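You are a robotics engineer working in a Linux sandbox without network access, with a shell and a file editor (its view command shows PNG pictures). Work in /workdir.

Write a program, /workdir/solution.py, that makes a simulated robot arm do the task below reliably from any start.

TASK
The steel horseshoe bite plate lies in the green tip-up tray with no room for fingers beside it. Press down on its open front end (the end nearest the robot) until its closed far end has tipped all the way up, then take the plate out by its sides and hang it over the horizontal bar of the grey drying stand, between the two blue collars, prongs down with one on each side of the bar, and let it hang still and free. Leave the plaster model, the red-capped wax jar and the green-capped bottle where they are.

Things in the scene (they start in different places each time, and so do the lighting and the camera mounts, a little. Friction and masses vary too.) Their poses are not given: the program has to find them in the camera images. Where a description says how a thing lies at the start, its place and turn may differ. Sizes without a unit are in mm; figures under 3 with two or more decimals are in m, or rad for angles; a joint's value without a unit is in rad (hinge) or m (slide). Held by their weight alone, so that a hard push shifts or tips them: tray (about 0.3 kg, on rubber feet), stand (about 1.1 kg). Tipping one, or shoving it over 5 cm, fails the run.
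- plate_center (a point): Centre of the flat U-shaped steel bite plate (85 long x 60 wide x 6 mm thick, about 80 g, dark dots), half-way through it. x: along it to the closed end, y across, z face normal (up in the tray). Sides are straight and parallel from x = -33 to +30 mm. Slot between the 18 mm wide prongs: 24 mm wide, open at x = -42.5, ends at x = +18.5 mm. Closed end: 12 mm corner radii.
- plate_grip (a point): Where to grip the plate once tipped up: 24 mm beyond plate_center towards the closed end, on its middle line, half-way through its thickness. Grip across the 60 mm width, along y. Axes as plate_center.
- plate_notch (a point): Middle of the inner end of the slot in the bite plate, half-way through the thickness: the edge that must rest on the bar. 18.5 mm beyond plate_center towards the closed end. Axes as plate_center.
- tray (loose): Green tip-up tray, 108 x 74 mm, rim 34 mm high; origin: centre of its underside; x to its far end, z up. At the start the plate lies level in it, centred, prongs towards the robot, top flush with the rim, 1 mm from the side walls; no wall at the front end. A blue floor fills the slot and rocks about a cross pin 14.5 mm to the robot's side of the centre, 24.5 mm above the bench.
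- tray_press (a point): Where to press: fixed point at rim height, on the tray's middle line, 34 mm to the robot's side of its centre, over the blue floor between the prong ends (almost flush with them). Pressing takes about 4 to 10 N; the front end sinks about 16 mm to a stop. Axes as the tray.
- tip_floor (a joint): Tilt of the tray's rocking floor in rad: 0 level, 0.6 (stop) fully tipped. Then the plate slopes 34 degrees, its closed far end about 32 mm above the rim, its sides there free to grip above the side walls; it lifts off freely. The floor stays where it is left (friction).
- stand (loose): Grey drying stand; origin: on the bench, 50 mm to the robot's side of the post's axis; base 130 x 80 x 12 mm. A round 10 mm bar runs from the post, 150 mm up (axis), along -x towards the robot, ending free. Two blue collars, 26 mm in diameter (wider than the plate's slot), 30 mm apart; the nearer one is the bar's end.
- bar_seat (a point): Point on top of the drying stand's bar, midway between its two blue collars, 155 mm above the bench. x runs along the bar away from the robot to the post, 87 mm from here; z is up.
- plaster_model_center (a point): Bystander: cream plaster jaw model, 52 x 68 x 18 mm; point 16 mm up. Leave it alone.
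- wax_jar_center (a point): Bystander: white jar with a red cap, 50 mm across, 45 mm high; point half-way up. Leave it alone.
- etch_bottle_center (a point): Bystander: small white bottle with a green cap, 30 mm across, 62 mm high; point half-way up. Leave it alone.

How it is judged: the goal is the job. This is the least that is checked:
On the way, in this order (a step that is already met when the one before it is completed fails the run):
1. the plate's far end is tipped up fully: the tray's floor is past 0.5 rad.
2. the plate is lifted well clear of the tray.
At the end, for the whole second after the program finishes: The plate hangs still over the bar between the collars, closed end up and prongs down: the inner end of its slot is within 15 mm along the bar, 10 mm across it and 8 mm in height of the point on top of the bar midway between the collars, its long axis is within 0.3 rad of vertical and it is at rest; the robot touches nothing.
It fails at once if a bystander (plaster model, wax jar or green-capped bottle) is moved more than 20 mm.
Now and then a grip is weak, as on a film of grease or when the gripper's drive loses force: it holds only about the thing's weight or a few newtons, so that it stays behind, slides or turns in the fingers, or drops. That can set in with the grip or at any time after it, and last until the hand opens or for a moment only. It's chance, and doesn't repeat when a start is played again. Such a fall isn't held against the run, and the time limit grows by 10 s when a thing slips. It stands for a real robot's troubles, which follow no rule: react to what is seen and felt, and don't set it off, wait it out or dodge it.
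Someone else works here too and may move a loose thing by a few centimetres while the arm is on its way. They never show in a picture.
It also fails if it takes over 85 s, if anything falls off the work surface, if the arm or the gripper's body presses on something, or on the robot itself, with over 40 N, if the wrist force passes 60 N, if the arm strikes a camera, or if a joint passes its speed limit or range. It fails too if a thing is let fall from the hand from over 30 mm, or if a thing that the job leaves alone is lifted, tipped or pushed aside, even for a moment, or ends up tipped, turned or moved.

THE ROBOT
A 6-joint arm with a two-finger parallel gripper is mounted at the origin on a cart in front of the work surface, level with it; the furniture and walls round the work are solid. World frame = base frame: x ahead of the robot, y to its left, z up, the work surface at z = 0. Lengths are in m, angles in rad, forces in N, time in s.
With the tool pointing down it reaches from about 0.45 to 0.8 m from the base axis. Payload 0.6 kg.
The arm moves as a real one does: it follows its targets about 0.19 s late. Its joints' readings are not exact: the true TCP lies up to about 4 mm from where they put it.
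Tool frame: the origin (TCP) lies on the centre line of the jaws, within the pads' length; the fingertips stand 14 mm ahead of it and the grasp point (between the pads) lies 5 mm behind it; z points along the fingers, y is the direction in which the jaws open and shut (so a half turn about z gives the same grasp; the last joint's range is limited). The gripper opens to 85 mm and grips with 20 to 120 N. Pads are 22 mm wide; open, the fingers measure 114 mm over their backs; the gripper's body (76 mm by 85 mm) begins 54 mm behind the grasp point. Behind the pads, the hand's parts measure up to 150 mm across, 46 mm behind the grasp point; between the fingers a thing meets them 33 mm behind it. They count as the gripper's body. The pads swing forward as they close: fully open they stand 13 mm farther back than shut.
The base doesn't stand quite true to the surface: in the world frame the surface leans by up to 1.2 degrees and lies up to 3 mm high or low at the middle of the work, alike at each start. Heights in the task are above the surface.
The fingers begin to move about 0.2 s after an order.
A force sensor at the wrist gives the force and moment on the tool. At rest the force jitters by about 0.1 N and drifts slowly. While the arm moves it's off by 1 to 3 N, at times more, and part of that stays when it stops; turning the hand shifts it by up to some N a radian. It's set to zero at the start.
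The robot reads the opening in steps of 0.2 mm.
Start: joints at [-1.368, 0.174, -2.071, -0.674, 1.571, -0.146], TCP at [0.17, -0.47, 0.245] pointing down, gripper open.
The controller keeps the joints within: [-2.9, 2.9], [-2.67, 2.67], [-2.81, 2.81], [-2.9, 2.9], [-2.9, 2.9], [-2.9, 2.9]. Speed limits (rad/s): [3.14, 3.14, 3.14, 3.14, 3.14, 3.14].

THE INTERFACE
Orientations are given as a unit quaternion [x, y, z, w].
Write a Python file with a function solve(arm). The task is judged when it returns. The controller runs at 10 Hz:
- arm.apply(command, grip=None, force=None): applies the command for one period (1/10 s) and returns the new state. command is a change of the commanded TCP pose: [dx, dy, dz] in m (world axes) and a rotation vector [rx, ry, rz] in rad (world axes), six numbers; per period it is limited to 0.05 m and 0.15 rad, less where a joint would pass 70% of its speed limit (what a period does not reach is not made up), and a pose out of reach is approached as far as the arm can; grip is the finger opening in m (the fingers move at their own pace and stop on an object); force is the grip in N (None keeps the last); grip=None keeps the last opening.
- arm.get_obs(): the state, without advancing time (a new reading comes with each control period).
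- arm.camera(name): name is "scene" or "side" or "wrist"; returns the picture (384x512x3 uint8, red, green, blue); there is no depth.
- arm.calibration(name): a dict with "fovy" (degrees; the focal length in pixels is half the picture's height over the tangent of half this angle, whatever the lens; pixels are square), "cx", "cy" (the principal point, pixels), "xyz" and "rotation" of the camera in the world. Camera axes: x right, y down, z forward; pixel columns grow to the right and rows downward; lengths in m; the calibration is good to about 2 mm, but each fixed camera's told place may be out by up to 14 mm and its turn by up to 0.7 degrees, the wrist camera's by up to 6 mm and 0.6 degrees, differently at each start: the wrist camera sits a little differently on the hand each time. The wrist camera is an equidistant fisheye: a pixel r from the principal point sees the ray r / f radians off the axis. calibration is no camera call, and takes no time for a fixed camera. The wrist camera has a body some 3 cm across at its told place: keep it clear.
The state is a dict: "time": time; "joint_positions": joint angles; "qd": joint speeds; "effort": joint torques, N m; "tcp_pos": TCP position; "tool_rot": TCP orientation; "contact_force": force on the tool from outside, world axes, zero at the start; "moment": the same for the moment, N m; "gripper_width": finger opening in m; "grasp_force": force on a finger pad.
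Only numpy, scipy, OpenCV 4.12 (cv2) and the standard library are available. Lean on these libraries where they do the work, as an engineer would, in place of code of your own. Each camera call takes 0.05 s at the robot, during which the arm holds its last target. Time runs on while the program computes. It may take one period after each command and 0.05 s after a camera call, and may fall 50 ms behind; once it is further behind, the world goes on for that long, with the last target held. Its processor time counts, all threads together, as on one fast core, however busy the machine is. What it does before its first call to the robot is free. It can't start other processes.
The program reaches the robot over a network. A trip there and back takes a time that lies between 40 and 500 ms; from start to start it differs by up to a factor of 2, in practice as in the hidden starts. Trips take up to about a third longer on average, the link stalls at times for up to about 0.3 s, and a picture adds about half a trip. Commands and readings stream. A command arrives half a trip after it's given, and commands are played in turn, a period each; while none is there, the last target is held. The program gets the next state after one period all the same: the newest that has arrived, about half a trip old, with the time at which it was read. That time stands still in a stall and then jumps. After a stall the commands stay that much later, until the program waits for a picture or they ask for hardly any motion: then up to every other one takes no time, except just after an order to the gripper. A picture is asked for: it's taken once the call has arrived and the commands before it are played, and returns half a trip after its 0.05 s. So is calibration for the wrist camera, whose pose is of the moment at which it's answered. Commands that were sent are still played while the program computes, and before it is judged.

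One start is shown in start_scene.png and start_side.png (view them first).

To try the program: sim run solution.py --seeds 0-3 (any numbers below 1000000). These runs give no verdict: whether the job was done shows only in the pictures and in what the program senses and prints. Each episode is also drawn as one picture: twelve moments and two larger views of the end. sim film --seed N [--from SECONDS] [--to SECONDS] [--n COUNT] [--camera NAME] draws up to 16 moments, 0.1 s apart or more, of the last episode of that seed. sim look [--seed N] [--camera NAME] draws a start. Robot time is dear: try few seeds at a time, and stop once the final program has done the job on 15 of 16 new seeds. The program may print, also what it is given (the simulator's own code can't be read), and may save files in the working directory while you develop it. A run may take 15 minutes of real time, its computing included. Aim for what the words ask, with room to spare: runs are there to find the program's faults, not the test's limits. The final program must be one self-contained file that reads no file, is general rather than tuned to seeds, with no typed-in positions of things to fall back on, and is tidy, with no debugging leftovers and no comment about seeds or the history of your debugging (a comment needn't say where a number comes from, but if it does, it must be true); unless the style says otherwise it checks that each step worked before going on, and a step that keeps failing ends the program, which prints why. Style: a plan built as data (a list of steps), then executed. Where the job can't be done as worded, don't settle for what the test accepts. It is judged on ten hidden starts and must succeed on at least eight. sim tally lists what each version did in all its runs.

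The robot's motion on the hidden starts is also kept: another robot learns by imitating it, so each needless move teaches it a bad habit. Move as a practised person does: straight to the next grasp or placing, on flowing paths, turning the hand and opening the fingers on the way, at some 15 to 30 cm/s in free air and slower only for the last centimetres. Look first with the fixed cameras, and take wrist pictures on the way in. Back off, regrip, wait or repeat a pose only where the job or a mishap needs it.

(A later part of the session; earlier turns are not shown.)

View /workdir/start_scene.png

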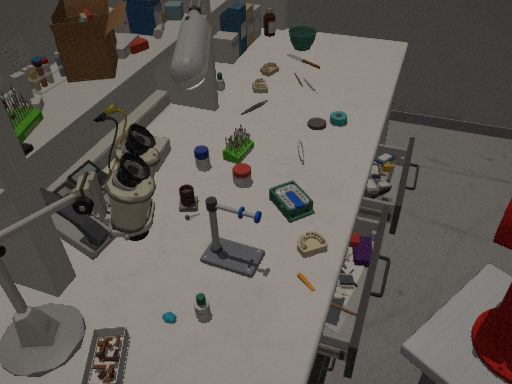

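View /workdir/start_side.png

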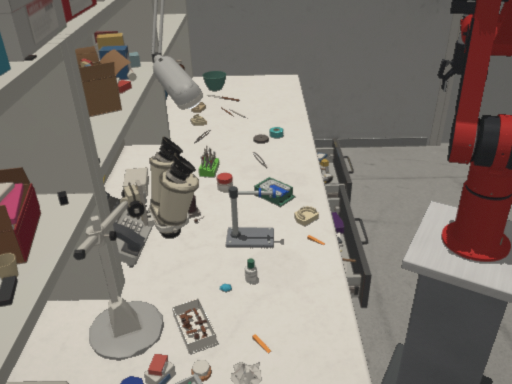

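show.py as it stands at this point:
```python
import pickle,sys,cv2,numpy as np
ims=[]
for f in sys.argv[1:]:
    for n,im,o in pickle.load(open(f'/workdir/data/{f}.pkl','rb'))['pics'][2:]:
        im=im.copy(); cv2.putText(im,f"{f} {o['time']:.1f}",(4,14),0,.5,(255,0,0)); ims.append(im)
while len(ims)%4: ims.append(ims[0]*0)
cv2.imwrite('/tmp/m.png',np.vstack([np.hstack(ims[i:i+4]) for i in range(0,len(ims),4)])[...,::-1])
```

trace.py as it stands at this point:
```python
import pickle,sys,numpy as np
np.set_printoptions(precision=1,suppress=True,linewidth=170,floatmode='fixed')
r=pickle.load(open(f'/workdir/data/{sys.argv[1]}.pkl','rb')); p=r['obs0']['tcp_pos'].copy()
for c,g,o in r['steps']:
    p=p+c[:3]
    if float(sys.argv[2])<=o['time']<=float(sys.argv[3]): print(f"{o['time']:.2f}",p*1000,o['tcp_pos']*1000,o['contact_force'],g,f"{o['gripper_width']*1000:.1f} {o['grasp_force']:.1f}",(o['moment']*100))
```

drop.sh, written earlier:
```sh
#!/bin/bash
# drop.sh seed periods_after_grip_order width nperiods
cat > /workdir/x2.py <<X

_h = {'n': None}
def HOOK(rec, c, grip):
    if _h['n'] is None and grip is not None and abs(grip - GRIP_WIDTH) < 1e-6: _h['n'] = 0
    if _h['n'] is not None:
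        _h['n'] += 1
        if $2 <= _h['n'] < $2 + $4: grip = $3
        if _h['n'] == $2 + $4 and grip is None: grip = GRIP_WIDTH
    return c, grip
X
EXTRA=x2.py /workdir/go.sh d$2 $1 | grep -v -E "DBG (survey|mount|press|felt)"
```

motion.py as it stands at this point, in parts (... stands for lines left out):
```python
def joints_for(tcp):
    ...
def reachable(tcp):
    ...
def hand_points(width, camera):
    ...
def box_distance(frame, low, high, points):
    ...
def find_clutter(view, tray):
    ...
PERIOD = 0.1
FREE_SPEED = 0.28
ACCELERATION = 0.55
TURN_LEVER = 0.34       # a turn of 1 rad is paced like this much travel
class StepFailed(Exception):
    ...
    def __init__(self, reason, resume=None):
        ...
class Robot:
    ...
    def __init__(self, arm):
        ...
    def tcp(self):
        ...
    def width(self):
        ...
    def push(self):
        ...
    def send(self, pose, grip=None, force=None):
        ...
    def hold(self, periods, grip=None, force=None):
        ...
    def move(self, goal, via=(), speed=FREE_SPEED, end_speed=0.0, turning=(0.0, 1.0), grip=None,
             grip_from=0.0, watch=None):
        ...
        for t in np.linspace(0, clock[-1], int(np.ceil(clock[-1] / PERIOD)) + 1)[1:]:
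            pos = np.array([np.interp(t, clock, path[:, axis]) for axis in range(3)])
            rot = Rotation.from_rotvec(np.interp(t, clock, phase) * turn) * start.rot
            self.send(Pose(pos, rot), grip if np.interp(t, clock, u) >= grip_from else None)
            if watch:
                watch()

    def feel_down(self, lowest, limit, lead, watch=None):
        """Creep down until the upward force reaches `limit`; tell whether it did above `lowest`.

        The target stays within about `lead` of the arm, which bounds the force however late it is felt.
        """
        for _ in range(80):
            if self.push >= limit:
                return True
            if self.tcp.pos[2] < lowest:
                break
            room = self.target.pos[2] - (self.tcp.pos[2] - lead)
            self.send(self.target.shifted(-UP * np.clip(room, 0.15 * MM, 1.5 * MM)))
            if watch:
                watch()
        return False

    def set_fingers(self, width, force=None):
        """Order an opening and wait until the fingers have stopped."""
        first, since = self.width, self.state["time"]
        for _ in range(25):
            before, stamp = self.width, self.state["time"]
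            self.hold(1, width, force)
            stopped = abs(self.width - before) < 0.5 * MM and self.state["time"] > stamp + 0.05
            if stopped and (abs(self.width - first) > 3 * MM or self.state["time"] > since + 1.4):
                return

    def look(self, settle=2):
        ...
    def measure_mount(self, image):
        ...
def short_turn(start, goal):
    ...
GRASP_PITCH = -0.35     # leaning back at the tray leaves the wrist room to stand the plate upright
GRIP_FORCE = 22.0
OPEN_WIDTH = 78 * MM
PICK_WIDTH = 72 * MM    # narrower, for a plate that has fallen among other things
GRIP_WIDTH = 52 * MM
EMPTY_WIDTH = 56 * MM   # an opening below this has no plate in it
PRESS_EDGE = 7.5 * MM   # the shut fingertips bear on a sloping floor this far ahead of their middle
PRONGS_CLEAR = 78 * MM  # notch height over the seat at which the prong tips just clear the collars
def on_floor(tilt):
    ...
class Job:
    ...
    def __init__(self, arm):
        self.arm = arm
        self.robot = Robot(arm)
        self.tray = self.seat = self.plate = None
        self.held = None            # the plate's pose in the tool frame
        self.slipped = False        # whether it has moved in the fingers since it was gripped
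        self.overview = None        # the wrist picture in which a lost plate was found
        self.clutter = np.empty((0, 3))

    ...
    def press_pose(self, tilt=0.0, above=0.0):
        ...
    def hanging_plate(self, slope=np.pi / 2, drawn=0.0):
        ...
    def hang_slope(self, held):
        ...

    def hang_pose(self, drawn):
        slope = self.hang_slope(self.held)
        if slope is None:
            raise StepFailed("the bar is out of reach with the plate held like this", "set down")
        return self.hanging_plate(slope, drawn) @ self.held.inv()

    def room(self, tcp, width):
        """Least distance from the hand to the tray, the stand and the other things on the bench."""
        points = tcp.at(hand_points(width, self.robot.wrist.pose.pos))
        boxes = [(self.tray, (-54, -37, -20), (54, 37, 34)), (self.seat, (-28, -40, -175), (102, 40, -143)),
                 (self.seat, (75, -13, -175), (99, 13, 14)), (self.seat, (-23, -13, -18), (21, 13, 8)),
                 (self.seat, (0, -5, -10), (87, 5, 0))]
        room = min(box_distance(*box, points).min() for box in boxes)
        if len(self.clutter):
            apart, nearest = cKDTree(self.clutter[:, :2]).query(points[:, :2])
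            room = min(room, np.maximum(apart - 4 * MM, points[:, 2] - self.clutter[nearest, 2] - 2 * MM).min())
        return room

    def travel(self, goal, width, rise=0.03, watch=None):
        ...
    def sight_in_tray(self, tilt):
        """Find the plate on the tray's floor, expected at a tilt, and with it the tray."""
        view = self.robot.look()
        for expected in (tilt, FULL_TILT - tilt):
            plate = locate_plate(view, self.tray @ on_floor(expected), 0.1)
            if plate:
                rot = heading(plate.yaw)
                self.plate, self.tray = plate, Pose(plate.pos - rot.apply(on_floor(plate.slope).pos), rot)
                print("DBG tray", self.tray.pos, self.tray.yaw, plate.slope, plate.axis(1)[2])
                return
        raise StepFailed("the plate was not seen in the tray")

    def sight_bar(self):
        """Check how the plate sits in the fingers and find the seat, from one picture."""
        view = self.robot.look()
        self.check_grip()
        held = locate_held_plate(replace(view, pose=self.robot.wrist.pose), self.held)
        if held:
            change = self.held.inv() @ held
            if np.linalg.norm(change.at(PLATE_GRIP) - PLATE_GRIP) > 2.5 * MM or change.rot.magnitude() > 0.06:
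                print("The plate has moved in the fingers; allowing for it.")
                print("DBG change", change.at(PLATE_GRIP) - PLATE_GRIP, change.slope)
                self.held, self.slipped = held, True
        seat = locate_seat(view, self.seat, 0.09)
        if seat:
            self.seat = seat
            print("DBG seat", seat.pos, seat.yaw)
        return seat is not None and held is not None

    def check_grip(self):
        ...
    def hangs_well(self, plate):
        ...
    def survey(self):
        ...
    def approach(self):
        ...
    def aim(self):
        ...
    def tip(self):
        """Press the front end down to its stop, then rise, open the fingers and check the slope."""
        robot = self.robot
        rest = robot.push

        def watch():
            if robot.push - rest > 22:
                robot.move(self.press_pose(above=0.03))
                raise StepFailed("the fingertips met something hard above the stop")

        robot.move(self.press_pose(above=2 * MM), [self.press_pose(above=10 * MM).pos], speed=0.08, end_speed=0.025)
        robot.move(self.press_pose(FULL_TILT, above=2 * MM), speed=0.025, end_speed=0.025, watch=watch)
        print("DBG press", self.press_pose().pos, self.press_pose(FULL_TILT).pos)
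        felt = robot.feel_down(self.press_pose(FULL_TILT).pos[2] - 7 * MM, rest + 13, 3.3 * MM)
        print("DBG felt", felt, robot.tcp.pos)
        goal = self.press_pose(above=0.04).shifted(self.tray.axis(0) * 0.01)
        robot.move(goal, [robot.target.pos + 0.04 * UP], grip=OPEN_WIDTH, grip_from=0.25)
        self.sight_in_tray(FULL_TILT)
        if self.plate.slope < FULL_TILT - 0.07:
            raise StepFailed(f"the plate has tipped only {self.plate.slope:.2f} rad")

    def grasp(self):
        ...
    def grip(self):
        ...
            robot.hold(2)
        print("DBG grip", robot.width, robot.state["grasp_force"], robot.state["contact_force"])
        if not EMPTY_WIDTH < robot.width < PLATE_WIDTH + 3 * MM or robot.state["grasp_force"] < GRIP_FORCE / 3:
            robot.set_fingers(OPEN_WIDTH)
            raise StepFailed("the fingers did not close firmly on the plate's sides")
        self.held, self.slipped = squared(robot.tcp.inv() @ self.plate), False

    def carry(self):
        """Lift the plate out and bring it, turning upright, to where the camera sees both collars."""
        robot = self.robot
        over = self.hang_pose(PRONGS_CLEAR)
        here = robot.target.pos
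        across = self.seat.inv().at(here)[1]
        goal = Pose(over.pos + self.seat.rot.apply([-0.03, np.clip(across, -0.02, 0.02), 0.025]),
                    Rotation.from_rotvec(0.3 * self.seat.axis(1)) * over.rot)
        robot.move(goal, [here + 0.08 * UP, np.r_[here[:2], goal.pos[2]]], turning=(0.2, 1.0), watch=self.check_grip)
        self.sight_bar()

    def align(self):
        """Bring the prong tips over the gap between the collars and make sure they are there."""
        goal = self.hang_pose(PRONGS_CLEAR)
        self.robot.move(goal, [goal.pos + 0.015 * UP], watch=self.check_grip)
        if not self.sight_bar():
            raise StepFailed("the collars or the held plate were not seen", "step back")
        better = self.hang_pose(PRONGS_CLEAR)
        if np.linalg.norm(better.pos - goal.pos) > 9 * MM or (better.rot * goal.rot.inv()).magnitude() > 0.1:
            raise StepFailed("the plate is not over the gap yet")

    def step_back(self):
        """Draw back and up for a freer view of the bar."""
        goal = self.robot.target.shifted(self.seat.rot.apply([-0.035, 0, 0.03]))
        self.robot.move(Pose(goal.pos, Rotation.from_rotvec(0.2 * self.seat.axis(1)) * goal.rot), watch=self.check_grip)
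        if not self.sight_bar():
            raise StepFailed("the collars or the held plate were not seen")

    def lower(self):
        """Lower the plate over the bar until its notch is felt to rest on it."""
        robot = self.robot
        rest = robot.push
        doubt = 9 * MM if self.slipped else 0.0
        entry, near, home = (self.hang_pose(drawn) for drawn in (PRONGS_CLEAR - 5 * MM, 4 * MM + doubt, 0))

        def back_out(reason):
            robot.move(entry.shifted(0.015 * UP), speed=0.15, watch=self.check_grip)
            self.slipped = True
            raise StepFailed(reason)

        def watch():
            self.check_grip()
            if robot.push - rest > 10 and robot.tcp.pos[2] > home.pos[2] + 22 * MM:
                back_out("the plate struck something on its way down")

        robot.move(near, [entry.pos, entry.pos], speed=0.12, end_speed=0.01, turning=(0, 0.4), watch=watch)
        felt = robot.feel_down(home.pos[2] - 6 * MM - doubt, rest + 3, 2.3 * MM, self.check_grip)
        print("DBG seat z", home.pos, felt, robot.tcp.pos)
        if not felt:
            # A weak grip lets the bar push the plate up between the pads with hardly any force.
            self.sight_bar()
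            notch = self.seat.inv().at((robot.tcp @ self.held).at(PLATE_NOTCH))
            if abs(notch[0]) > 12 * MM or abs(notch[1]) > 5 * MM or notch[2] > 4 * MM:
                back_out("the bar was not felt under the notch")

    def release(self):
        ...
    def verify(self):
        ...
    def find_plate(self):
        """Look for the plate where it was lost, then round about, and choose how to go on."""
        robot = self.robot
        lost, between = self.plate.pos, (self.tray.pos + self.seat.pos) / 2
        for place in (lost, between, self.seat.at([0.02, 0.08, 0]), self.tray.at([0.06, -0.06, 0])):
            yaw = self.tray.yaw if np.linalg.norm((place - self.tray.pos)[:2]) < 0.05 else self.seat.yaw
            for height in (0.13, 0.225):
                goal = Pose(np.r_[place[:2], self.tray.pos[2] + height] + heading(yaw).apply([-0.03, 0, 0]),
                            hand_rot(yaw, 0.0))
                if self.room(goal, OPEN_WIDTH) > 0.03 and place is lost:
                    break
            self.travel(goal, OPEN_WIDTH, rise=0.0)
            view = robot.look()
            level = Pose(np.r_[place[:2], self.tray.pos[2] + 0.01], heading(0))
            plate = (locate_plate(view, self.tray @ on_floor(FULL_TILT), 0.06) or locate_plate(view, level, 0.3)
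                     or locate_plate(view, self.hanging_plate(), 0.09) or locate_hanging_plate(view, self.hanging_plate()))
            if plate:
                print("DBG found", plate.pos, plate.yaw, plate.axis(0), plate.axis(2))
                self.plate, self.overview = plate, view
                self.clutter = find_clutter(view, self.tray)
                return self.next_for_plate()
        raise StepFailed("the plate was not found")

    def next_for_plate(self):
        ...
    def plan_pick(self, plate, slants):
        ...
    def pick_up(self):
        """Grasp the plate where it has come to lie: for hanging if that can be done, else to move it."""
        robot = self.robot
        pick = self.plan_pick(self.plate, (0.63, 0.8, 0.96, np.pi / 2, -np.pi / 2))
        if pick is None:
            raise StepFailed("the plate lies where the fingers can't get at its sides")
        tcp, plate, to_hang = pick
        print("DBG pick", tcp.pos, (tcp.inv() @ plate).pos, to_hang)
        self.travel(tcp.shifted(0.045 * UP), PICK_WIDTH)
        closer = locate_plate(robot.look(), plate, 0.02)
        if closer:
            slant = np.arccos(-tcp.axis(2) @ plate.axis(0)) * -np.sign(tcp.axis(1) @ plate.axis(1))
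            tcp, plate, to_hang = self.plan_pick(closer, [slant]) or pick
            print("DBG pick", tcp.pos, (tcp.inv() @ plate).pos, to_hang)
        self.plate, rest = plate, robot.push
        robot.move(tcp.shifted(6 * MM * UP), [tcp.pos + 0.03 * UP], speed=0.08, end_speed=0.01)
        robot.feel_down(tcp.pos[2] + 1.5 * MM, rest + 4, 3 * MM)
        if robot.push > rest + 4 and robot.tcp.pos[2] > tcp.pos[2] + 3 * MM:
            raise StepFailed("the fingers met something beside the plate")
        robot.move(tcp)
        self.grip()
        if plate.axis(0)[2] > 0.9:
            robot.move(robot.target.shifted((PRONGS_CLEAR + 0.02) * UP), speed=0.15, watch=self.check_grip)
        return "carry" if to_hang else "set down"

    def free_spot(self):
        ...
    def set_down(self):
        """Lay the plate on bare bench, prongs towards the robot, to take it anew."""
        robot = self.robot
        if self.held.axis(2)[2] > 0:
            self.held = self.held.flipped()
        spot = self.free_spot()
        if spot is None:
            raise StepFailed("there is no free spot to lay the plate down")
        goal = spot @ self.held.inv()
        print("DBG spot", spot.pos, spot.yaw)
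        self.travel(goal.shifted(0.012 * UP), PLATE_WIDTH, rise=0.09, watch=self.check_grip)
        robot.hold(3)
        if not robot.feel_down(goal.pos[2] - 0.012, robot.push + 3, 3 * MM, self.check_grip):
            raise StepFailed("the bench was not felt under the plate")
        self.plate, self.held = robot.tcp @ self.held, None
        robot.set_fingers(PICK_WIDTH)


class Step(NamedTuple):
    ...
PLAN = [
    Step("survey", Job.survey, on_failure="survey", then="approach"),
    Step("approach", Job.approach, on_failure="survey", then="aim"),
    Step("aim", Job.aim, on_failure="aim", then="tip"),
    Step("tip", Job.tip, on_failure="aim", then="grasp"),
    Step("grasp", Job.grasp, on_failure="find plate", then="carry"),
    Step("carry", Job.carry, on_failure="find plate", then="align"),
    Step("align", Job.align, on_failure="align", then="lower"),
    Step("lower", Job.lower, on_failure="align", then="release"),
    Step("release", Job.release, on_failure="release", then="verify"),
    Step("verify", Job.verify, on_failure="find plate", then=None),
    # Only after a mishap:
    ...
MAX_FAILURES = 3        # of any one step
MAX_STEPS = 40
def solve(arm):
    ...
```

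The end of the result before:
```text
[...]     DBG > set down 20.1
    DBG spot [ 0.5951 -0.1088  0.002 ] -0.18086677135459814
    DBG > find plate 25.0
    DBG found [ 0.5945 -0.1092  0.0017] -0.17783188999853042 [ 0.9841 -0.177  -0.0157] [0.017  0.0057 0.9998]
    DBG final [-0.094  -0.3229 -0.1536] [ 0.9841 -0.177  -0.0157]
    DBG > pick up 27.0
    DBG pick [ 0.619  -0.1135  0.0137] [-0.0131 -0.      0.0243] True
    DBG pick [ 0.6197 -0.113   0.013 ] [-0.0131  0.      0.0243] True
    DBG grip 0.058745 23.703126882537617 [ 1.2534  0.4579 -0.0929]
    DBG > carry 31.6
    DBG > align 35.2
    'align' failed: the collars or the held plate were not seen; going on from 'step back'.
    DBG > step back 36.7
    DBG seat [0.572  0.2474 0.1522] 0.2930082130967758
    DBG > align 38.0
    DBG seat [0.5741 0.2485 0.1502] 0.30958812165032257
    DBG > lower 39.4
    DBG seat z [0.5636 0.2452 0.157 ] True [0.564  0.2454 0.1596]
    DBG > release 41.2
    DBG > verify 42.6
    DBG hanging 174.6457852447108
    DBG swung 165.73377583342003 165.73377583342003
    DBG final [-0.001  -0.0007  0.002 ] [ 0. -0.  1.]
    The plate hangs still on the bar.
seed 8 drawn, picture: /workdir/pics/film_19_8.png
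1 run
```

```bash
cd /workdir; python3 show.py d22_8; python3 trace.py d22_8 17.5 25.2; python3 trace.py d22_8 39.4 42
```

View /tmp/m.png

```text
17.76 [638.0 131.1  47.8] [638.7 129.8  52.3] [ 0.9  1.1 -0.0] None 72.1 0.0 [ 0.8 -3.4 -1.1]
17.86 [638.0 131.2  41.0] [638.6 129.8  52.1] [ 0.9  0.9 -0.3] None 72.1 0.0 [ 3.4 -3.8  0.0]
17.96 [637.9 131.3  33.6] [638.8 129.8  51.6] [1.2 0.5 0.5] None 72.1 0.0 [ 2.8 -2.6 -1.0]
18.06 [637.9 131.3  26.3] [639.0 129.8  48.8] [1.8 1.2 0.4] None 72.1 0.0 [ 1.0 -4.3 -1.4]
18.16 [637.9 131.4  18.9] [638.6 129.9  42.7] [ 2.0  0.3 -0.1] None 72.1 0.0 [ 2.6 -3.9 -0.7]
18.26 [637.9 131.4  12.9] [638.1 130.3  35.5] [ 1.7  0.6 -0.1] None 72.1 0.0 [ 0.9 -1.6  0.4]
18.36 [637.9 131.4  10.3] [638.1 130.6  28.4] [0.6 1.4 0.5] None 72.1 0.0 [ 2.6 -1.1 -1.2]
18.46 [637.9 131.4  10.1] [637.8 130.4  21.3] [ 0.5 -0.2 -0.1] None 72.1 0.0 [ 1.8 -1.7 -0.3]
18.56 [637.9 131.4  10.0] [637.0 130.3  15.1] [1.2 0.5 0.3] None 72.1 0.0 [-0.1 -1.9 -1.8]
18.66 [637.9 131.4   9.8] [637.3 130.3  12.3] [ 1.5  0.5 -0.5] None 72.1 0.0 [ 1.8 -2.4  0.1]
18.76 [637.9 131.4   8.3] [638.1 130.3  12.0] [ 1.4  0.6 -0.2] None 72.1 0.0 [ 1.1 -3.2  0.4]
18.86 [637.9 131.4   6.8] [638.3 130.3  11.6] [0.8 0.8 0.2] None 72.1 0.0 [ 1.0 -0.4  0.2]
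18.96 [637.9 131.4   6.3] [638.4 130.3  11.1] [1.0 1.2 0.2] None 72.1 0.0 [ 1.7 -0.8 -2.2]
19.06 [637.9 131.4   5.7] [638.3 130.3   9.8] [0.9 0.9 0.1] None 72.1 0.0 [ 0.8 -2.2 -0.7]
19.16 [637.9 131.4   4.4] [638.1 130.3   8.3] [ 0.7  0.4 -0.1] None 72.1 0.0 [ 0.4 -3.0 -0.9]
19.26 [637.9 131.4   2.9] [638.2 130.3   7.6] [1.0 1.0 0.1] None 72.1 0.0 [ 0.9 -2.8 -0.9]
19.36 [637.9 131.4   3.7] [638.3 130.3   6.9] [1.5 0.9 0.0] None 72.1 0.0 [ 1.2 -1.8 -2.4]
19.46 [637.9 131.4   4.3] [638.3 130.3   5.7] [0.8 1.1 0.5] None 72.1 0.0 [-0.4 -1.2 -2.9]
19.56 [637.9 131.4   4.3] [638.0 130.3   4.6] [ 1.1  0.6 -0.5] 0.052000000000000005 72.1 0.0 [ 0.1 -0.9 -3.3]
19.66 [637.9 131.4   4.3] [638.2 130.3   4.8] [0.9 1.0 0.5] 0.052000000000000005 72.1 0.0 [ 2.1  0.2 -0.5]
19.76 [637.9 131.4   4.3] [638.0 130.3   4.6] [ 0.8  0.7 -0.0] 0.052000000000000005 72.1 0.0 [ 0.7 -1.5 -1.4]
19.86 [637.9 131.4   4.3] [638.5 130.6   5.4] [-2.0  2.8  7.7] 0.052000000000000005 65.1 2.4 [33.7 77.9  2.5]
19.96 [637.9 131.4   4.3] [639.4 131.0   7.0] [-2.0  1.6  7.0] 0.052000000000000005 59.2 27.3 [34.3 66.0 -0.3]
20.06 [637.9 131.4   4.3] [639.4 130.7   7.0] [-2.9 -0.1  7.2] 0.052000000000000005 59.2 27.8 [-12.8  84.8   9.4]
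20.16 [637.9 131.4   8.6] [639.4 130.7   7.0] [-3.3 -0.0  7.6] None 59.2 27.9 [-3.0 95.4  7.0]
20.26 [637.9 131.3  18.2] [639.4 130.7   7.0] [-3.4  0.2  8.1] None 59.2 28.0 [  8.0 108.3   6.8]
20.36 [637.7 130.5  33.2] [639.1 130.5   7.0] [ 1.9  0.3 -0.2] None 59.2 24.3 [  2.8 -10.7  -2.4]
20.46 [636.4 125.8  52.9] [637.3 130.3   9.4] [-0.2  1.3 -2.6] None 59.2 24.2 [ 0.1  2.1 -0.5]
20.56 [632.8 112.8  69.1] [637.7 130.1  18.9] [ 0.9  0.8 -0.6] None 59.2 24.2 [ 0.8 -2.8 -0.4]
20.66 [629.1  99.2  76.6] [637.8 128.8  33.6] [ 1.9  1.7 -1.2] None 59.2 24.2 [ 1.7 -1.9 -0.3]
20.76 [625.5  86.1  81.1] [637.0 123.7  51.1] [-0.5  1.9 -1.5] None 59.2 24.2 [ 5.2 -1.8 -1.0]
20.86 [621.9  73.2  84.0] [635.3 113.3  66.7] [ 1.5  1.5 -0.1] None 59.2 24.2 [ 2.4 -2.1 -0.6]
20.96 [618.4  60.4  86.0] [631.8 100.7  76.1] [ 1.3 -0.2 -0.3] None 59.2 24.2 [0.2 0.7 0.4]
21.06 [614.9  47.6  87.5] [627.7  87.8  81.6] [-0.8  1.5  0.2] None 59.2 24.2 [-0.0 -0.4 -2.7]
21.16 [611.4  34.8  88.4] [623.7  74.9  85.0] [ 1.5 -0.0 -0.3] None 59.2 24.2 [-0.6  0.1 -1.3]
21.26 [607.9  22.1  88.9] [620.2  62.0  87.6] [ 1.2 -0.8 -0.6] None 59.2 24.2 [ 0.2 -1.0 -0.7]
21.36 [604.4   9.3  89.1] [616.7  49.2  89.3] [-0.9  1.8 -1.5] None 59.2 24.2 [ 0.9 -0.2 -0.7]
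21.46 [600.9  -3.5  89.0] [613.1  36.4  90.5] [-0.0 -0.0 -1.2] None 59.2 24.2 [ 0.1 -0.1 -0.8]
21.56 [597.4 -16.3  88.4] [609.7  23.6  91.2] [0.1 0.5 0.4] None 59.2 24.2 [-1.4 -0.4 -1.8]
21.66 [593.8 -29.1  87.5] [606.2  10.8  91.5] [ 0.2  1.1 -1.1] None 59.2 24.2 [ 0.8  0.2 -2.2]
21.76 [590.3 -41.9  86.1] [602.7  -2.0  91.5] [ 0.7  0.4 -2.5] None 59.2 24.2 [-1.1  1.1 -1.3]
21.86 [586.8 -54.8  83.9] [599.2 -14.8  91.1] [-0.4  0.0  0.0] None 59.2 24.2 [0.8 1.6 0.2]
21.96 [583.2 -67.8  80.7] [595.8 -27.6  90.3] [ 0.5 -0.5 -0.8] None 59.2 24.2 [ 1.1  1.5 -1.0]
22.06 [579.8 -80.3  75.9] [592.3 -40.5  89.0] [ 2.1 -0.3 -1.7] None 59.2 24.2 [-2.1  1.7 -0.8]
22.16 [576.6 -91.8  68.1] [589.2 -53.5  87.8] [ 2.0 -0.4 -1.4] None 59.2 24.2 [ 0.5  0.1 -1.9]
22.26 [ 574.2 -100.7   53.7] [586.0 -66.5  85.2] [ 0.2  0.9 -1.2] None 59.2 24.2 [-0.7  1.6 -0.8]
22.36 [ 573.5 -103.2   39.6] [582.7 -78.9  80.3] [ 1.2 -0.3 -0.7] None 59.2 24.2 [-1.2  2.1 -1.3]
22.46 [ 573.4 -103.7   29.1] [580.3 -90.4  72.4] [ 1.6  0.2 -0.0] None 59.2 24.2 [-2.6 -0.4 -1.7]
22.56 [ 573.4 -103.8   22.3] [577.2 -98.7  59.2] [ 0.4  0.8 -2.1] None 59.2 24.2 [-2.8  4.1 -1.8]
22.66 [ 573.3 -103.8   19.1] [ 575.4 -102.8   46.2] [ 2.1  0.5 -0.7] None 59.2 24.2 [-2.3  1.9 -2.4]
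22.76 [ 573.3 -103.8   19.1] [ 574.0 -104.1   34.9] [ 1.1 -1.1 -1.0] None 59.2 24.2 [-0.4  3.7 -0.7]
22.86 [ 573.3 -103.8   19.1] [ 573.9 -104.6   27.3] [ 1.3 -0.1 -1.7] None 59.2 24.2 [ 0.3  1.9 -1.8]
22.96 [ 573.3 -103.8   19.1] [ 573.8 -104.6   23.0] [ 0.8  0.0 -0.7] None 59.2 24.2 [ 1.4  3.4 -1.5]
23.06 [ 573.3 -103.8   17.6] [ 574.0 -104.8   21.7] [ 0.1  0.6 -0.8] None 59.2 24.2 [-0.1  1.3 -0.5]
23.16 [ 573.3 -103.8   16.3] [ 574.1 -104.8   21.2] [ 0.6  0.4 -0.4] None 59.2 24.2 [ 1.2  2.0 -1.0]
23.26 [ 573.3 -103.8   15.8] [ 574.1 -104.9   20.6] [ 0.7  0.4 -0.3] None 59.2 24.2 [ 0.2  2.2 -0.5]
23.36 [ 573.3 -103.8   15.2] [ 573.9 -104.9   19.3] [ 0.7  0.0 -0.7] None 59.2 24.2 [ 1.1  1.6 -2.4]
23.46 [ 573.3 -103.8   13.9] [ 573.7 -104.8   18.0] [ 0.7 -0.0 -0.5] None 59.2 24.2 [ 0.6  2.0 -1.5]
23.56 [ 573.3 -103.8   12.6] [ 573.7 -104.9   17.2] [ 0.6  0.1 -0.2] None 59.2 24.2 [-0.1  2.3 -2.0]
23.66 [ 573.3 -103.8   11.8] [ 573.8 -104.9   16.4] [ 0.8 -0.1 -0.5] None 59.2 24.2 [-0.3  0.2 -0.1]
23.76 [ 573.3 -103.8   11.1] [ 573.7 -104.9   15.3] [ 0.9  0.1 -0.6] None 59.2 24.2 [ 0.9  3.6 -0.5]
23.86 [ 573.3 -103.8    9.9] [ 573.6 -104.9   14.0] [ 0.4 -0.1 -0.9] None 59.2 24.2 [ 1.5  0.6 -1.7]
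23.96 [ 573.3 -103.8    8.7] [ 573.7 -104.9   13.2] [ 0.6 -0.1 -0.5] None 59.2 24.2 [0.3 2.9 0.7]
24.06 [ 573.3 -103.8    7.8] [ 573.7 -104.9   12.3] [ 0.9 -0.3 -0.8] None 59.2 24.2 [-1.1  2.0 -2.8]
24.16 [ 573.3 -103.8    7.0] [ 573.7 -104.9   11.2] [ 0.7 -0.3 -0.4] None 59.2 24.2 [ 1.4  3.5 -2.1]
24.26 [ 573.3 -103.8    5.8] [ 573.6 -104.9   10.1] [ 0.5  0.3 -0.6] None 59.2 24.2 [-0.4  2.4 -0.9]
24.36 [ 573.3 -103.8    4.7] [ 573.7 -104.9    9.3] [-1.7  1.5  3.4] None 59.2 26.1 [10.2 56.3 -9.3]
24.46 [ 573.3 -103.8    4.7] [ 573.9 -105.0    9.2] [-7.4  3.0 11.5] 0.07200000000000001 59.2 30.3 [ 32.9 193.3 -31.7]
24.56 [ 573.3 -103.8    4.7] [ 574.0 -105.0    9.0] [-15.0   6.0  21.1] 0.07200000000000001 59.2 35.2 [ 54.4 339.7 -53.3]
24.66 [ 573.3 -103.8    4.7] [ 574.0 -105.1    9.0] [-19.1   7.8  27.4] 0.07200000000000001 59.2 38.3 [ 75.0 436.6 -68.1]
24.76 [ 573.3 -103.8    4.7] [ 575.1 -104.3    7.7] [1.5 1.3 0.3] 0.07200000000000001 66.2 0.1 [ 16.5 -16.1  -0.5]
24.86 [ 573.3 -103.8    4.7] [ 573.9 -105.2    6.1] [ 0.6 -0.4  0.3] 0.07200000000000001 71.9 0.0 [-2.2  2.8 -0.9]
24.96 [ 573.3 -103.8    4.7] [ 573.9 -104.9    6.0] [1.1 0.6 0.1] 0.07200000000000001 71.9 0.0 [ 1.2  1.1 -1.5]
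25.06 [ 573.3 -103.8    9.4] [ 574.0 -105.0    6.0] [1.3 0.6 0.3] 0.078 71.9 0.0 [ 1.2 -0.2 -2.5]
25.16 [ 573.3 -103.8   19.1] [ 573.9 -105.1    6.0] [ 0.8  0.1 -0.1] 0.078 71.9 0.0 [-1.6  1.4 -1.6]
39.49 [566.2 246.8 233.5] [566.1 245.3 237.7] [ 0.3  0.2 -0.4] None 58.7 23.8 [-20.3  67.2  -2.2]
39.59 [566.7 247.3 226.6] [566.0 245.3 237.6] [ 0.5  0.3 -0.4] None 58.7 23.8 [-17.8  68.9  -0.2]
39.69 [566.4 247.3 214.9] [566.2 245.4 236.9] [0.4 0.2 0.1] None 58.7 23.8 [-20.8  66.5  -3.2]
39.79 [565.9 247.2 203.2] [566.3 246.5 233.8] [-0.4  0.4 -0.2] None 58.7 23.8 [-17.4  66.3   0.1]
39.89 [565.2 247.0 191.4] [566.8 246.4 227.4] [-0.1  1.2 -1.2] None 58.7 23.8 [-19.1  63.7  -1.7]
39.99 [564.6 246.8 179.7] [566.7 246.4 217.2] [ 0.5  0.4 -1.2] None 58.7 23.8 [-20.8  65.8  -1.2]
40.09 [564.0 246.6 169.2] [566.4 246.3 206.0] [ 1.8 -0.1  0.2] None 58.7 23.8 [-21.0  66.8  -0.6]
40.19 [563.6 246.5 162.5] [565.9 246.2 194.4] [ 0.9 -0.3  0.2] None 58.7 23.8 [-20.8  66.7  -2.1]
40.29 [563.4 246.4 159.4] [565.2 246.0 183.0] [ 0.7  0.4 -1.6] None 58.7 23.8 [-22.7  67.5   0.4]
40.39 [563.4 246.4 159.2] [564.6 245.8 172.8] [ 0.8  0.8 -2.1] None 58.7 23.8 [-21.5  69.0   0.6]
40.49 [563.4 246.4 159.1] [564.1 245.6 165.8] [ 0.7  0.1 -0.6] None 58.7 23.8 [-22.5  68.0  -0.3]
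40.59 [563.4 246.4 158.9] [563.9 245.4 162.4] [ 0.6 -0.1 -0.7] None 58.7 23.8 [-20.4  68.1  -0.5]
40.69 [563.4 246.4 158.5] [563.9 245.4 161.3] [ 0.8  0.3 -0.6] None 58.7 23.8 [-21.0  67.4  -0.9]
40.79 [563.4 246.4 157.4] [563.9 245.4 160.9] [ 0.7  0.1 -0.7] None 58.7 23.8 [-21.5  67.6   0.5]
40.89 [563.4 246.4 157.0] [563.8 245.4 160.5] [ 0.6  0.2 -0.1] None 58.7 23.8 [-21.1  66.8  -0.4]
40.99 [563.4 246.4 156.6] [563.8 245.3 159.9] [ 0.9  0.2 -0.0] None 58.7 23.8 [-20.2  61.4  -1.5]
41.09 [563.4 246.4 156.0] [563.9 245.4 159.7] [0.3 0.1 1.7] None 58.7 23.9 [-12.7  41.1   0.2]
41.19 [563.4 246.4 155.8] [564.0 245.4 159.6] [0.0 0.3 3.3] None 58.7 24.0 [-6.3 23.1 -1.6]
41.29 [563.4 246.4 155.8] [564.1 245.4 159.5] [-0.4 -0.1  4.4] 0.078 58.7 24.2 [ 1.3 -0.4 -1.3]
41.39 [563.4 246.4 155.8] [564.1 245.4 159.4] [-0.4 -0.2  6.1] 0.078 58.7 24.3 [  6.7 -23.9   0.4]
41.49 [563.4 246.4 155.8] [564.1 245.5 159.4] [-0.5 -0.1  6.4] 0.078 58.7 24.3 [  7.7 -28.5  -1.4]
41.59 [563.4 246.4 155.8] [563.7 245.3 156.9] [0.4 0.0 0.0] 0.078 65.7 0.0 [-18.1  62.3   0.7]
41.69 [563.4 246.4 155.8] [563.8 245.3 156.6] [0.3 0.3 0.6] 0.078 77.7 0.0 [-16.1  56.2   0.2]
41.79 [563.4 246.4 155.8] [563.7 245.3 156.4] [0.2 0.6 0.3] 0.078 78.0 0.0 [-16.6  57.7  -0.9]
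41.89 [561.9 245.9 158.5] [563.7 245.3 156.2] [0.4 0.2 0.1] None 78.0 0.0 [-19.1  59.2  -0.7]
41.99 [558.1 244.7 165.4] [563.7 245.3 156.2] [0.6 0.4 0.1] None 78.0 0.0 [-17.2  59.1   0.0]
```

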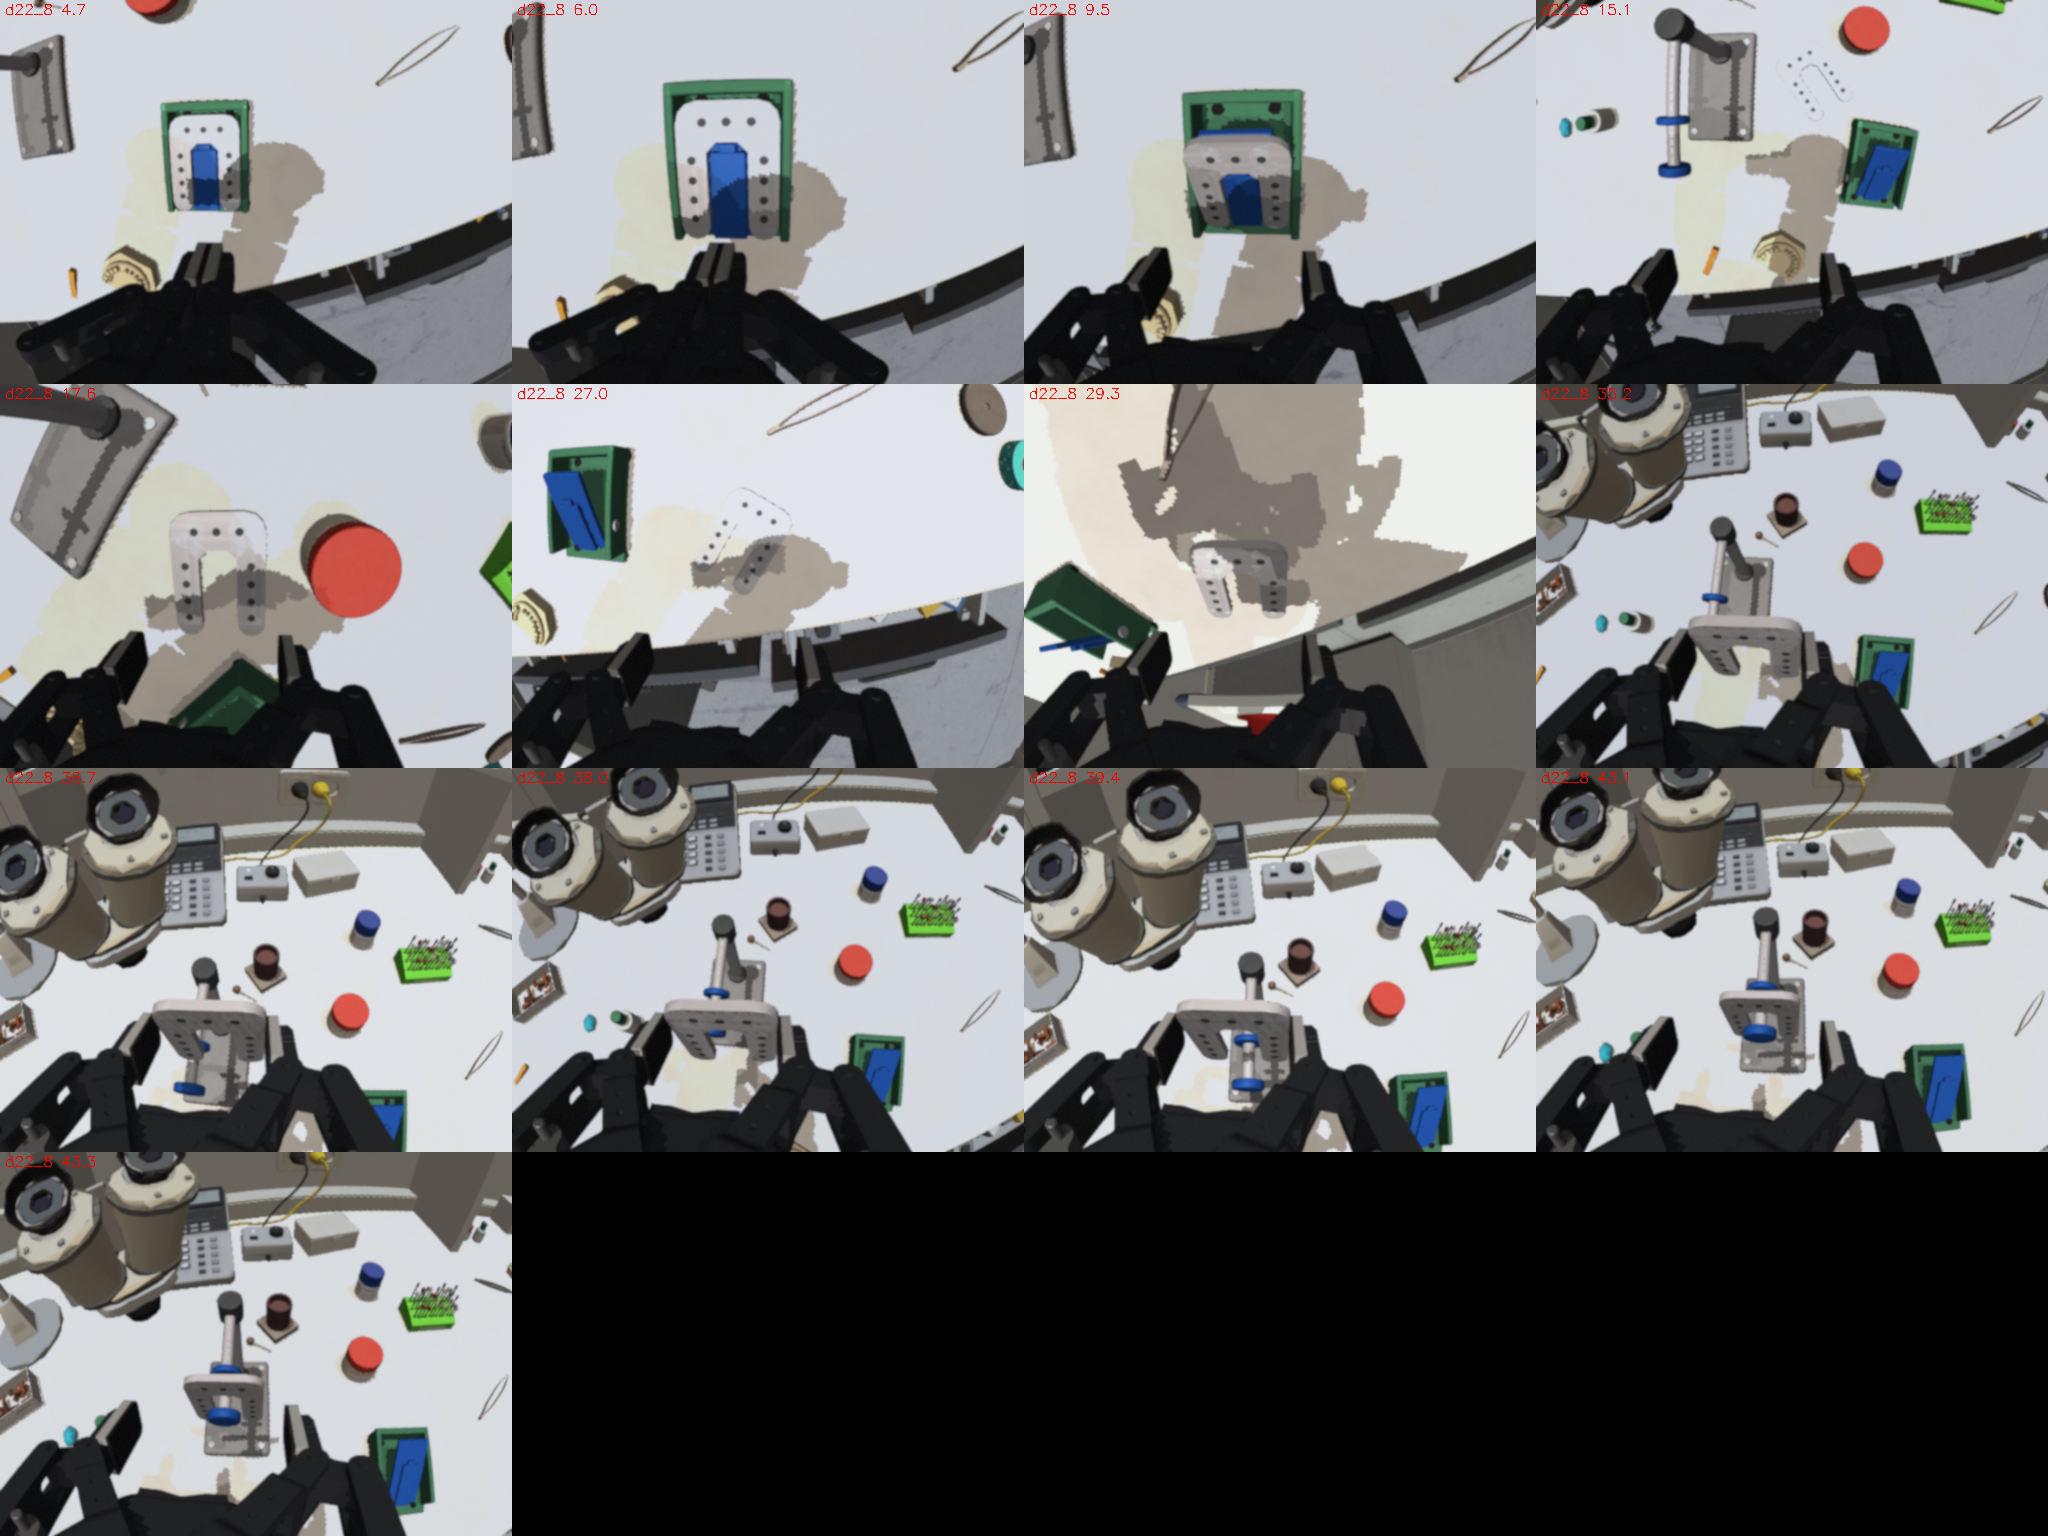

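```bash
cd /workdir; python3 - <<'E'
s=open('motion.py').read()
def rep(a,b):
    global s
    assert s.count(a)==1,a
    s=s.replace(a,b)
a=s.index("    def feel_down"); b=s.index("    def set_fingers")
s=s[:a]+'''    def feel_down(self, lowest, limit, lead, watch=None):
        """Creep down, no farther than `lowest`, until the upward force reaches `limit`; tell whether it did.

        The target stays within about `lead` of the arm, which bounds the force however late it is felt.
        """
        waited = 0
        while self.push < limit:
            left = self.target.pos[2] - lowest
            waited += left < 0.01 * MM
            if waited > 6:
                return False
            slack = self.target.pos[2] - (self.tcp.pos[2] - lead)
            self.send(self.target.shifted(-UP * np.clip(min(max(slack, 0.15 * MM), left), 0, 1.5 * MM)))
            if watch:
                watch()
        return True

'''+s[b:]
rep("pos[2] - 7 * MM, rest + 13","pos[2] - 9 * MM, rest + 13")
rep("home.pos[2] - 6 * MM - doubt","home.pos[2] - 8 * MM - doubt")
rep('''        robot.feel_down(tcp.pos[2] + 1.5 * MM, rest + 4, 3 * MM)
        if robot.push > rest + 4 and robot.tcp.pos[2] > tcp.pos[2] + 3 * MM:
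            raise StepFailed("the fingers met something beside the plate")
        robot.move(tcp)
''','''        if robot.feel_down(tcp.pos[2], rest + 5, 3 * MM) and robot.tcp.pos[2] > tcp.pos[2] + 3 * MM:
            raise StepFailed("the fingers met something beside the plate")
''')
rep("goal.shifted(0.012 * UP), PLATE_WIDTH","goal.shifted(0.008 * UP), PLATE_WIDTH")
rep("robot.push + 3, 3 * MM","robot.push + 3, 2 * MM")
rep("        robot.hold(3)\n","        robot.look()\n")
rep("""        robot.look()
        if not robot.feel_down(goal""","""        robot.hold(4)
        if not robot.feel_down(goal""")
a=s.index("    def carry"); b=s.index("    def lower")
s=s[:a]+'''    def carry(self):
        """Lift the plate out and bring it, turning upright, to where the camera sees both collars."""
        robot = self.robot
        here, goal = robot.target.pos, self.lookout_pose(0.06)
        robot.move(goal, [here + 0.08 * UP, np.r_[here[:2], max(goal.pos[2], here[2])]], turning=(0.2, 1.0),
                   watch=self.check_grip)
        self.bar_confirmed = False
        self.sight_bar()

    def align(self):
        """Bring the prong tips over the gap between the collars and make sure they are there."""
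        goal = self.hang_pose(PRONGS_CLEAR)
        self.robot.move(goal, [goal.pos + 0.015 * UP], watch=self.check_grip)
        if not self.sight_bar() and not self.bar_confirmed:
            raise StepFailed("the collars or the held plate were not seen", "step back")
        better = self.hang_pose(PRONGS_CLEAR)
        if np.linalg.norm(better.pos - goal.pos) > 9 * MM or (better.rot * goal.rot.inv()).magnitude() > 0.1:
            return "align"

    def step_back(self):
        """Draw back for a free view of the bar, which a plate held at another angle can hide."""
        for margin in (0.06, 0.095):
            self.robot.move(self.lookout_pose(margin), watch=self.check_grip)
            self.bar_confirmed = self.sight_bar()
            if self.bar_confirmed:
                return
        raise StepFailed("the collars or the held plate were not seen")

'''+s[b:]
rep('''    def room(self, tcp, width):''','''    def lookout_pose(self, margin):
        """A pose short of the bar from which the held plate hides nothing within `margin` of the seat."""
        over = self.hang_pose(PRONGS_CLEAR)
        across = np.clip(self.seat.inv().at(self.robot.target.pos)[1], -0.02, 0.02)
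        pose = Pose(over.pos + self.seat.rot.apply([0, across, 0.025]),
                    Rotation.from_rotvec(0.3 * self.seat.axis(1)) * over.rot)
        local = self.seat.inv() @ pose
        eye, ends = local.at(self.robot.wrist.pose.pos), (local @ self.held).at([[42.5 * MM, 0, 0], [-42.5 * MM, 0, 0]])
        hidden = eye[0] + (ends[:, 0] - eye[0]) * eye[2] / (eye[2] - ends[:, 2])
        for back in np.linspace(np.clip(hidden.max() + margin, 0, 0.1), 0, 6):
            if reachable(pose.shifted(-back * self.seat.axis(0))):
                break
        return pose.shifted(-back * self.seat.axis(0))

    def room(self, tcp, width):''')
rep("        self.overview = None ","        self.bar_confirmed = False  # whether the bar was seen again after a view of it had failed\n        self.overview = None ")
rep('''                self.plate, self.overview = plate, view
''','''                self.plate, self.overview = plate, view
                self.seat = locate_seat(view, self.seat, 0.06) or self.seat
''')
open('motion.py','w').write(s)
E
./drop.sh 9 43 0.063 2;  ./drop.sh 10 15 0.0603 1
```

```text
seed 9: ran (52.73 s, 0.96 s of it while the program computed)
  peaks (forces smoothed over 0.04 s; joint_speed as a share of its limit): {'wrist_N': 21.79, 'joint_speed': 0.52}; upsets: ['stand was moved 22 mm at 20.1 s']
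  printed:
    DBG > survey 0.0
    DBG > approach 0.0
    DBG tray [ 0.6167 -0.0159 -0.0013] 0.4069381501177207 -0.028006343048059105 -0.0018080083770355363
    DBG > aim 4.7
    DBG tray [ 0.617  -0.0165 -0.0016] 0.4060482137648657 -0.025063974041358742 -0.0007248443822710122
    DBG > tip 6.0
    DBG tray [ 0.6171 -0.0166 -0.0014] 0.41293749280269654 0.5757634046615231 0.0014999071163144806
    DBG > grasp 9.3
    DBG grip 0.05921 27.370620891451836 [-0.8978  0.5607  2.0507]
    DBG > carry 11.1
    DBG inhand [0.002 0.    0.   ] 6.84227765783602e-49 104.00697207180825 104.00697207180825
    DBG seat [0.466  0.3112 0.1537] 0.20212551652052424
    DBG > align 14.1
    'align' failed: the plate slipped out of the fingers; going on from 'find plate'.
    DBG > find plate 15.8
    DBG hanging 83.7316238394076
    DBG found [0.4614 0.3067 0.1375] 0.216284536501748 [-0.0276  0.4242  0.9051] [-0.9805 -0.1878  0.0581]
    DBG final [-0.0043  0.0044  0.0005] [-0.0276  0.4242  0.9051]
    DBG > pick up 17.7
    DBG pick [0.4626 0.3154 0.1552] [-0.013   0.      0.0149] True
    DBG grip 0.051925 0.0 [-0.4883  0.423  -0.4317]
    'pick up' failed: the fingers did not close firmly on the plate's sides; going on from 'find plate'.
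    DBG > find plate 23.4
    DBG hanging -23.84650934956975
    DBG hanging -47.131102056206636
    DBG hanging -39.63052954124945
    DBG hanging -93.29599360819144
    'find plate' failed: the plate was not found; going on from 'find plate'.
    DBG > find plate 32.3
    DBG hanging -20.9267753382747
    DBG hanging -39.18257824946623
    DBG hanging -52.43999366749301
    DBG hanging -93.7043920742311
    'find plate' failed: the plate was not found; going on from 'find plate'.
    DBG > find plate 41.8
    DBG hanging -21.13950523349326
    DBG hanging -42.39842311870571
    DBG hanging -40.538099727145486
    DBG hanging -93.57062383580393
    Giving up: 'find plate' keeps failing: the plate was not found.
seed 9 drawn, picture: /workdir/pics/film_20_9.png
1 run
seed 10: ran (19.35 s, 0.68 s of it while the program computed)
  peaks (forces smoothed over 0.04 s; joint_speed as a share of its limit): {'wrist_N': 24.64, 'joint_speed': 0.34}
  printed:
    DBG > survey 0.0
    DBG > approach 0.0
    DBG tray [0.5374 0.071  0.0008] 0.04276360675670316 -0.004302316805495813 -0.020857058014600992
    DBG > aim 4.6
    DBG tray [ 0.5374  0.0701 -0.0005] 0.04357899586158175 -0.02116911701220157 -0.008556516907788364
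    DBG > tip 5.9
    DBG tray [ 0.538   0.0705 -0.0004] 0.04284020393091081 0.5873956289125339 -0.0011417851650595556
    DBG > grasp 9.4
    DBG grip 0.05921 27.107331231236458 [-0.8673 -0.4309  1.4342]
    DBG > carry 11.2
    'carry' failed: the plate slipped out of the fingers; going on from 'find plate'.
    DBG > find plate 12.6
    DBG found [0.4795 0.1549 0.0003] -0.1064637160090527 [ 0.9941 -0.1067 -0.0197] [0.022  0.0209 0.9995]
    DBG final [-0.016  -0.0805 -0.155 ] [ 0.9941 -0.1067 -0.0197]
    DBG > pick up 14.4
    'pick up' failed: the plate lies where the fingers can't get at its sides; going on from 'find plate'.
    DBG > find plate 14.4
    DBG found [0.4799 0.155  0.0037] -0.11499886943325761 [ 0.9934 -0.1148  0.0034] [-0.0044 -0.0084  1.    ]
    DBG final [-0.0041 -0.0853 -0.1471] [ 0.9934 -0.1148  0.0034]
    DBG > pick up 16.4
    'pick up' failed: the plate lies where the fingers can't get at its sides; going on from 'find plate'.
    DBG > find plate 16.4
    DBG found [0.4806 0.1547 0.0046] -0.13070267142627381 [ 0.9902 -0.1327  0.0443] [-0.0512 -0.0494  0.9975]
    DBG final [-0.0043 -0.0857 -0.1456] [ 0.9902 -0.1327  0.0443]
    DBG > pick up 17.8
    Giving up: 'pick up' keeps failing: the plate lies where the fingers can't get at its sides.
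seed 10 drawn, picture: /workdir/pics/film_21_10.png
1 run
```

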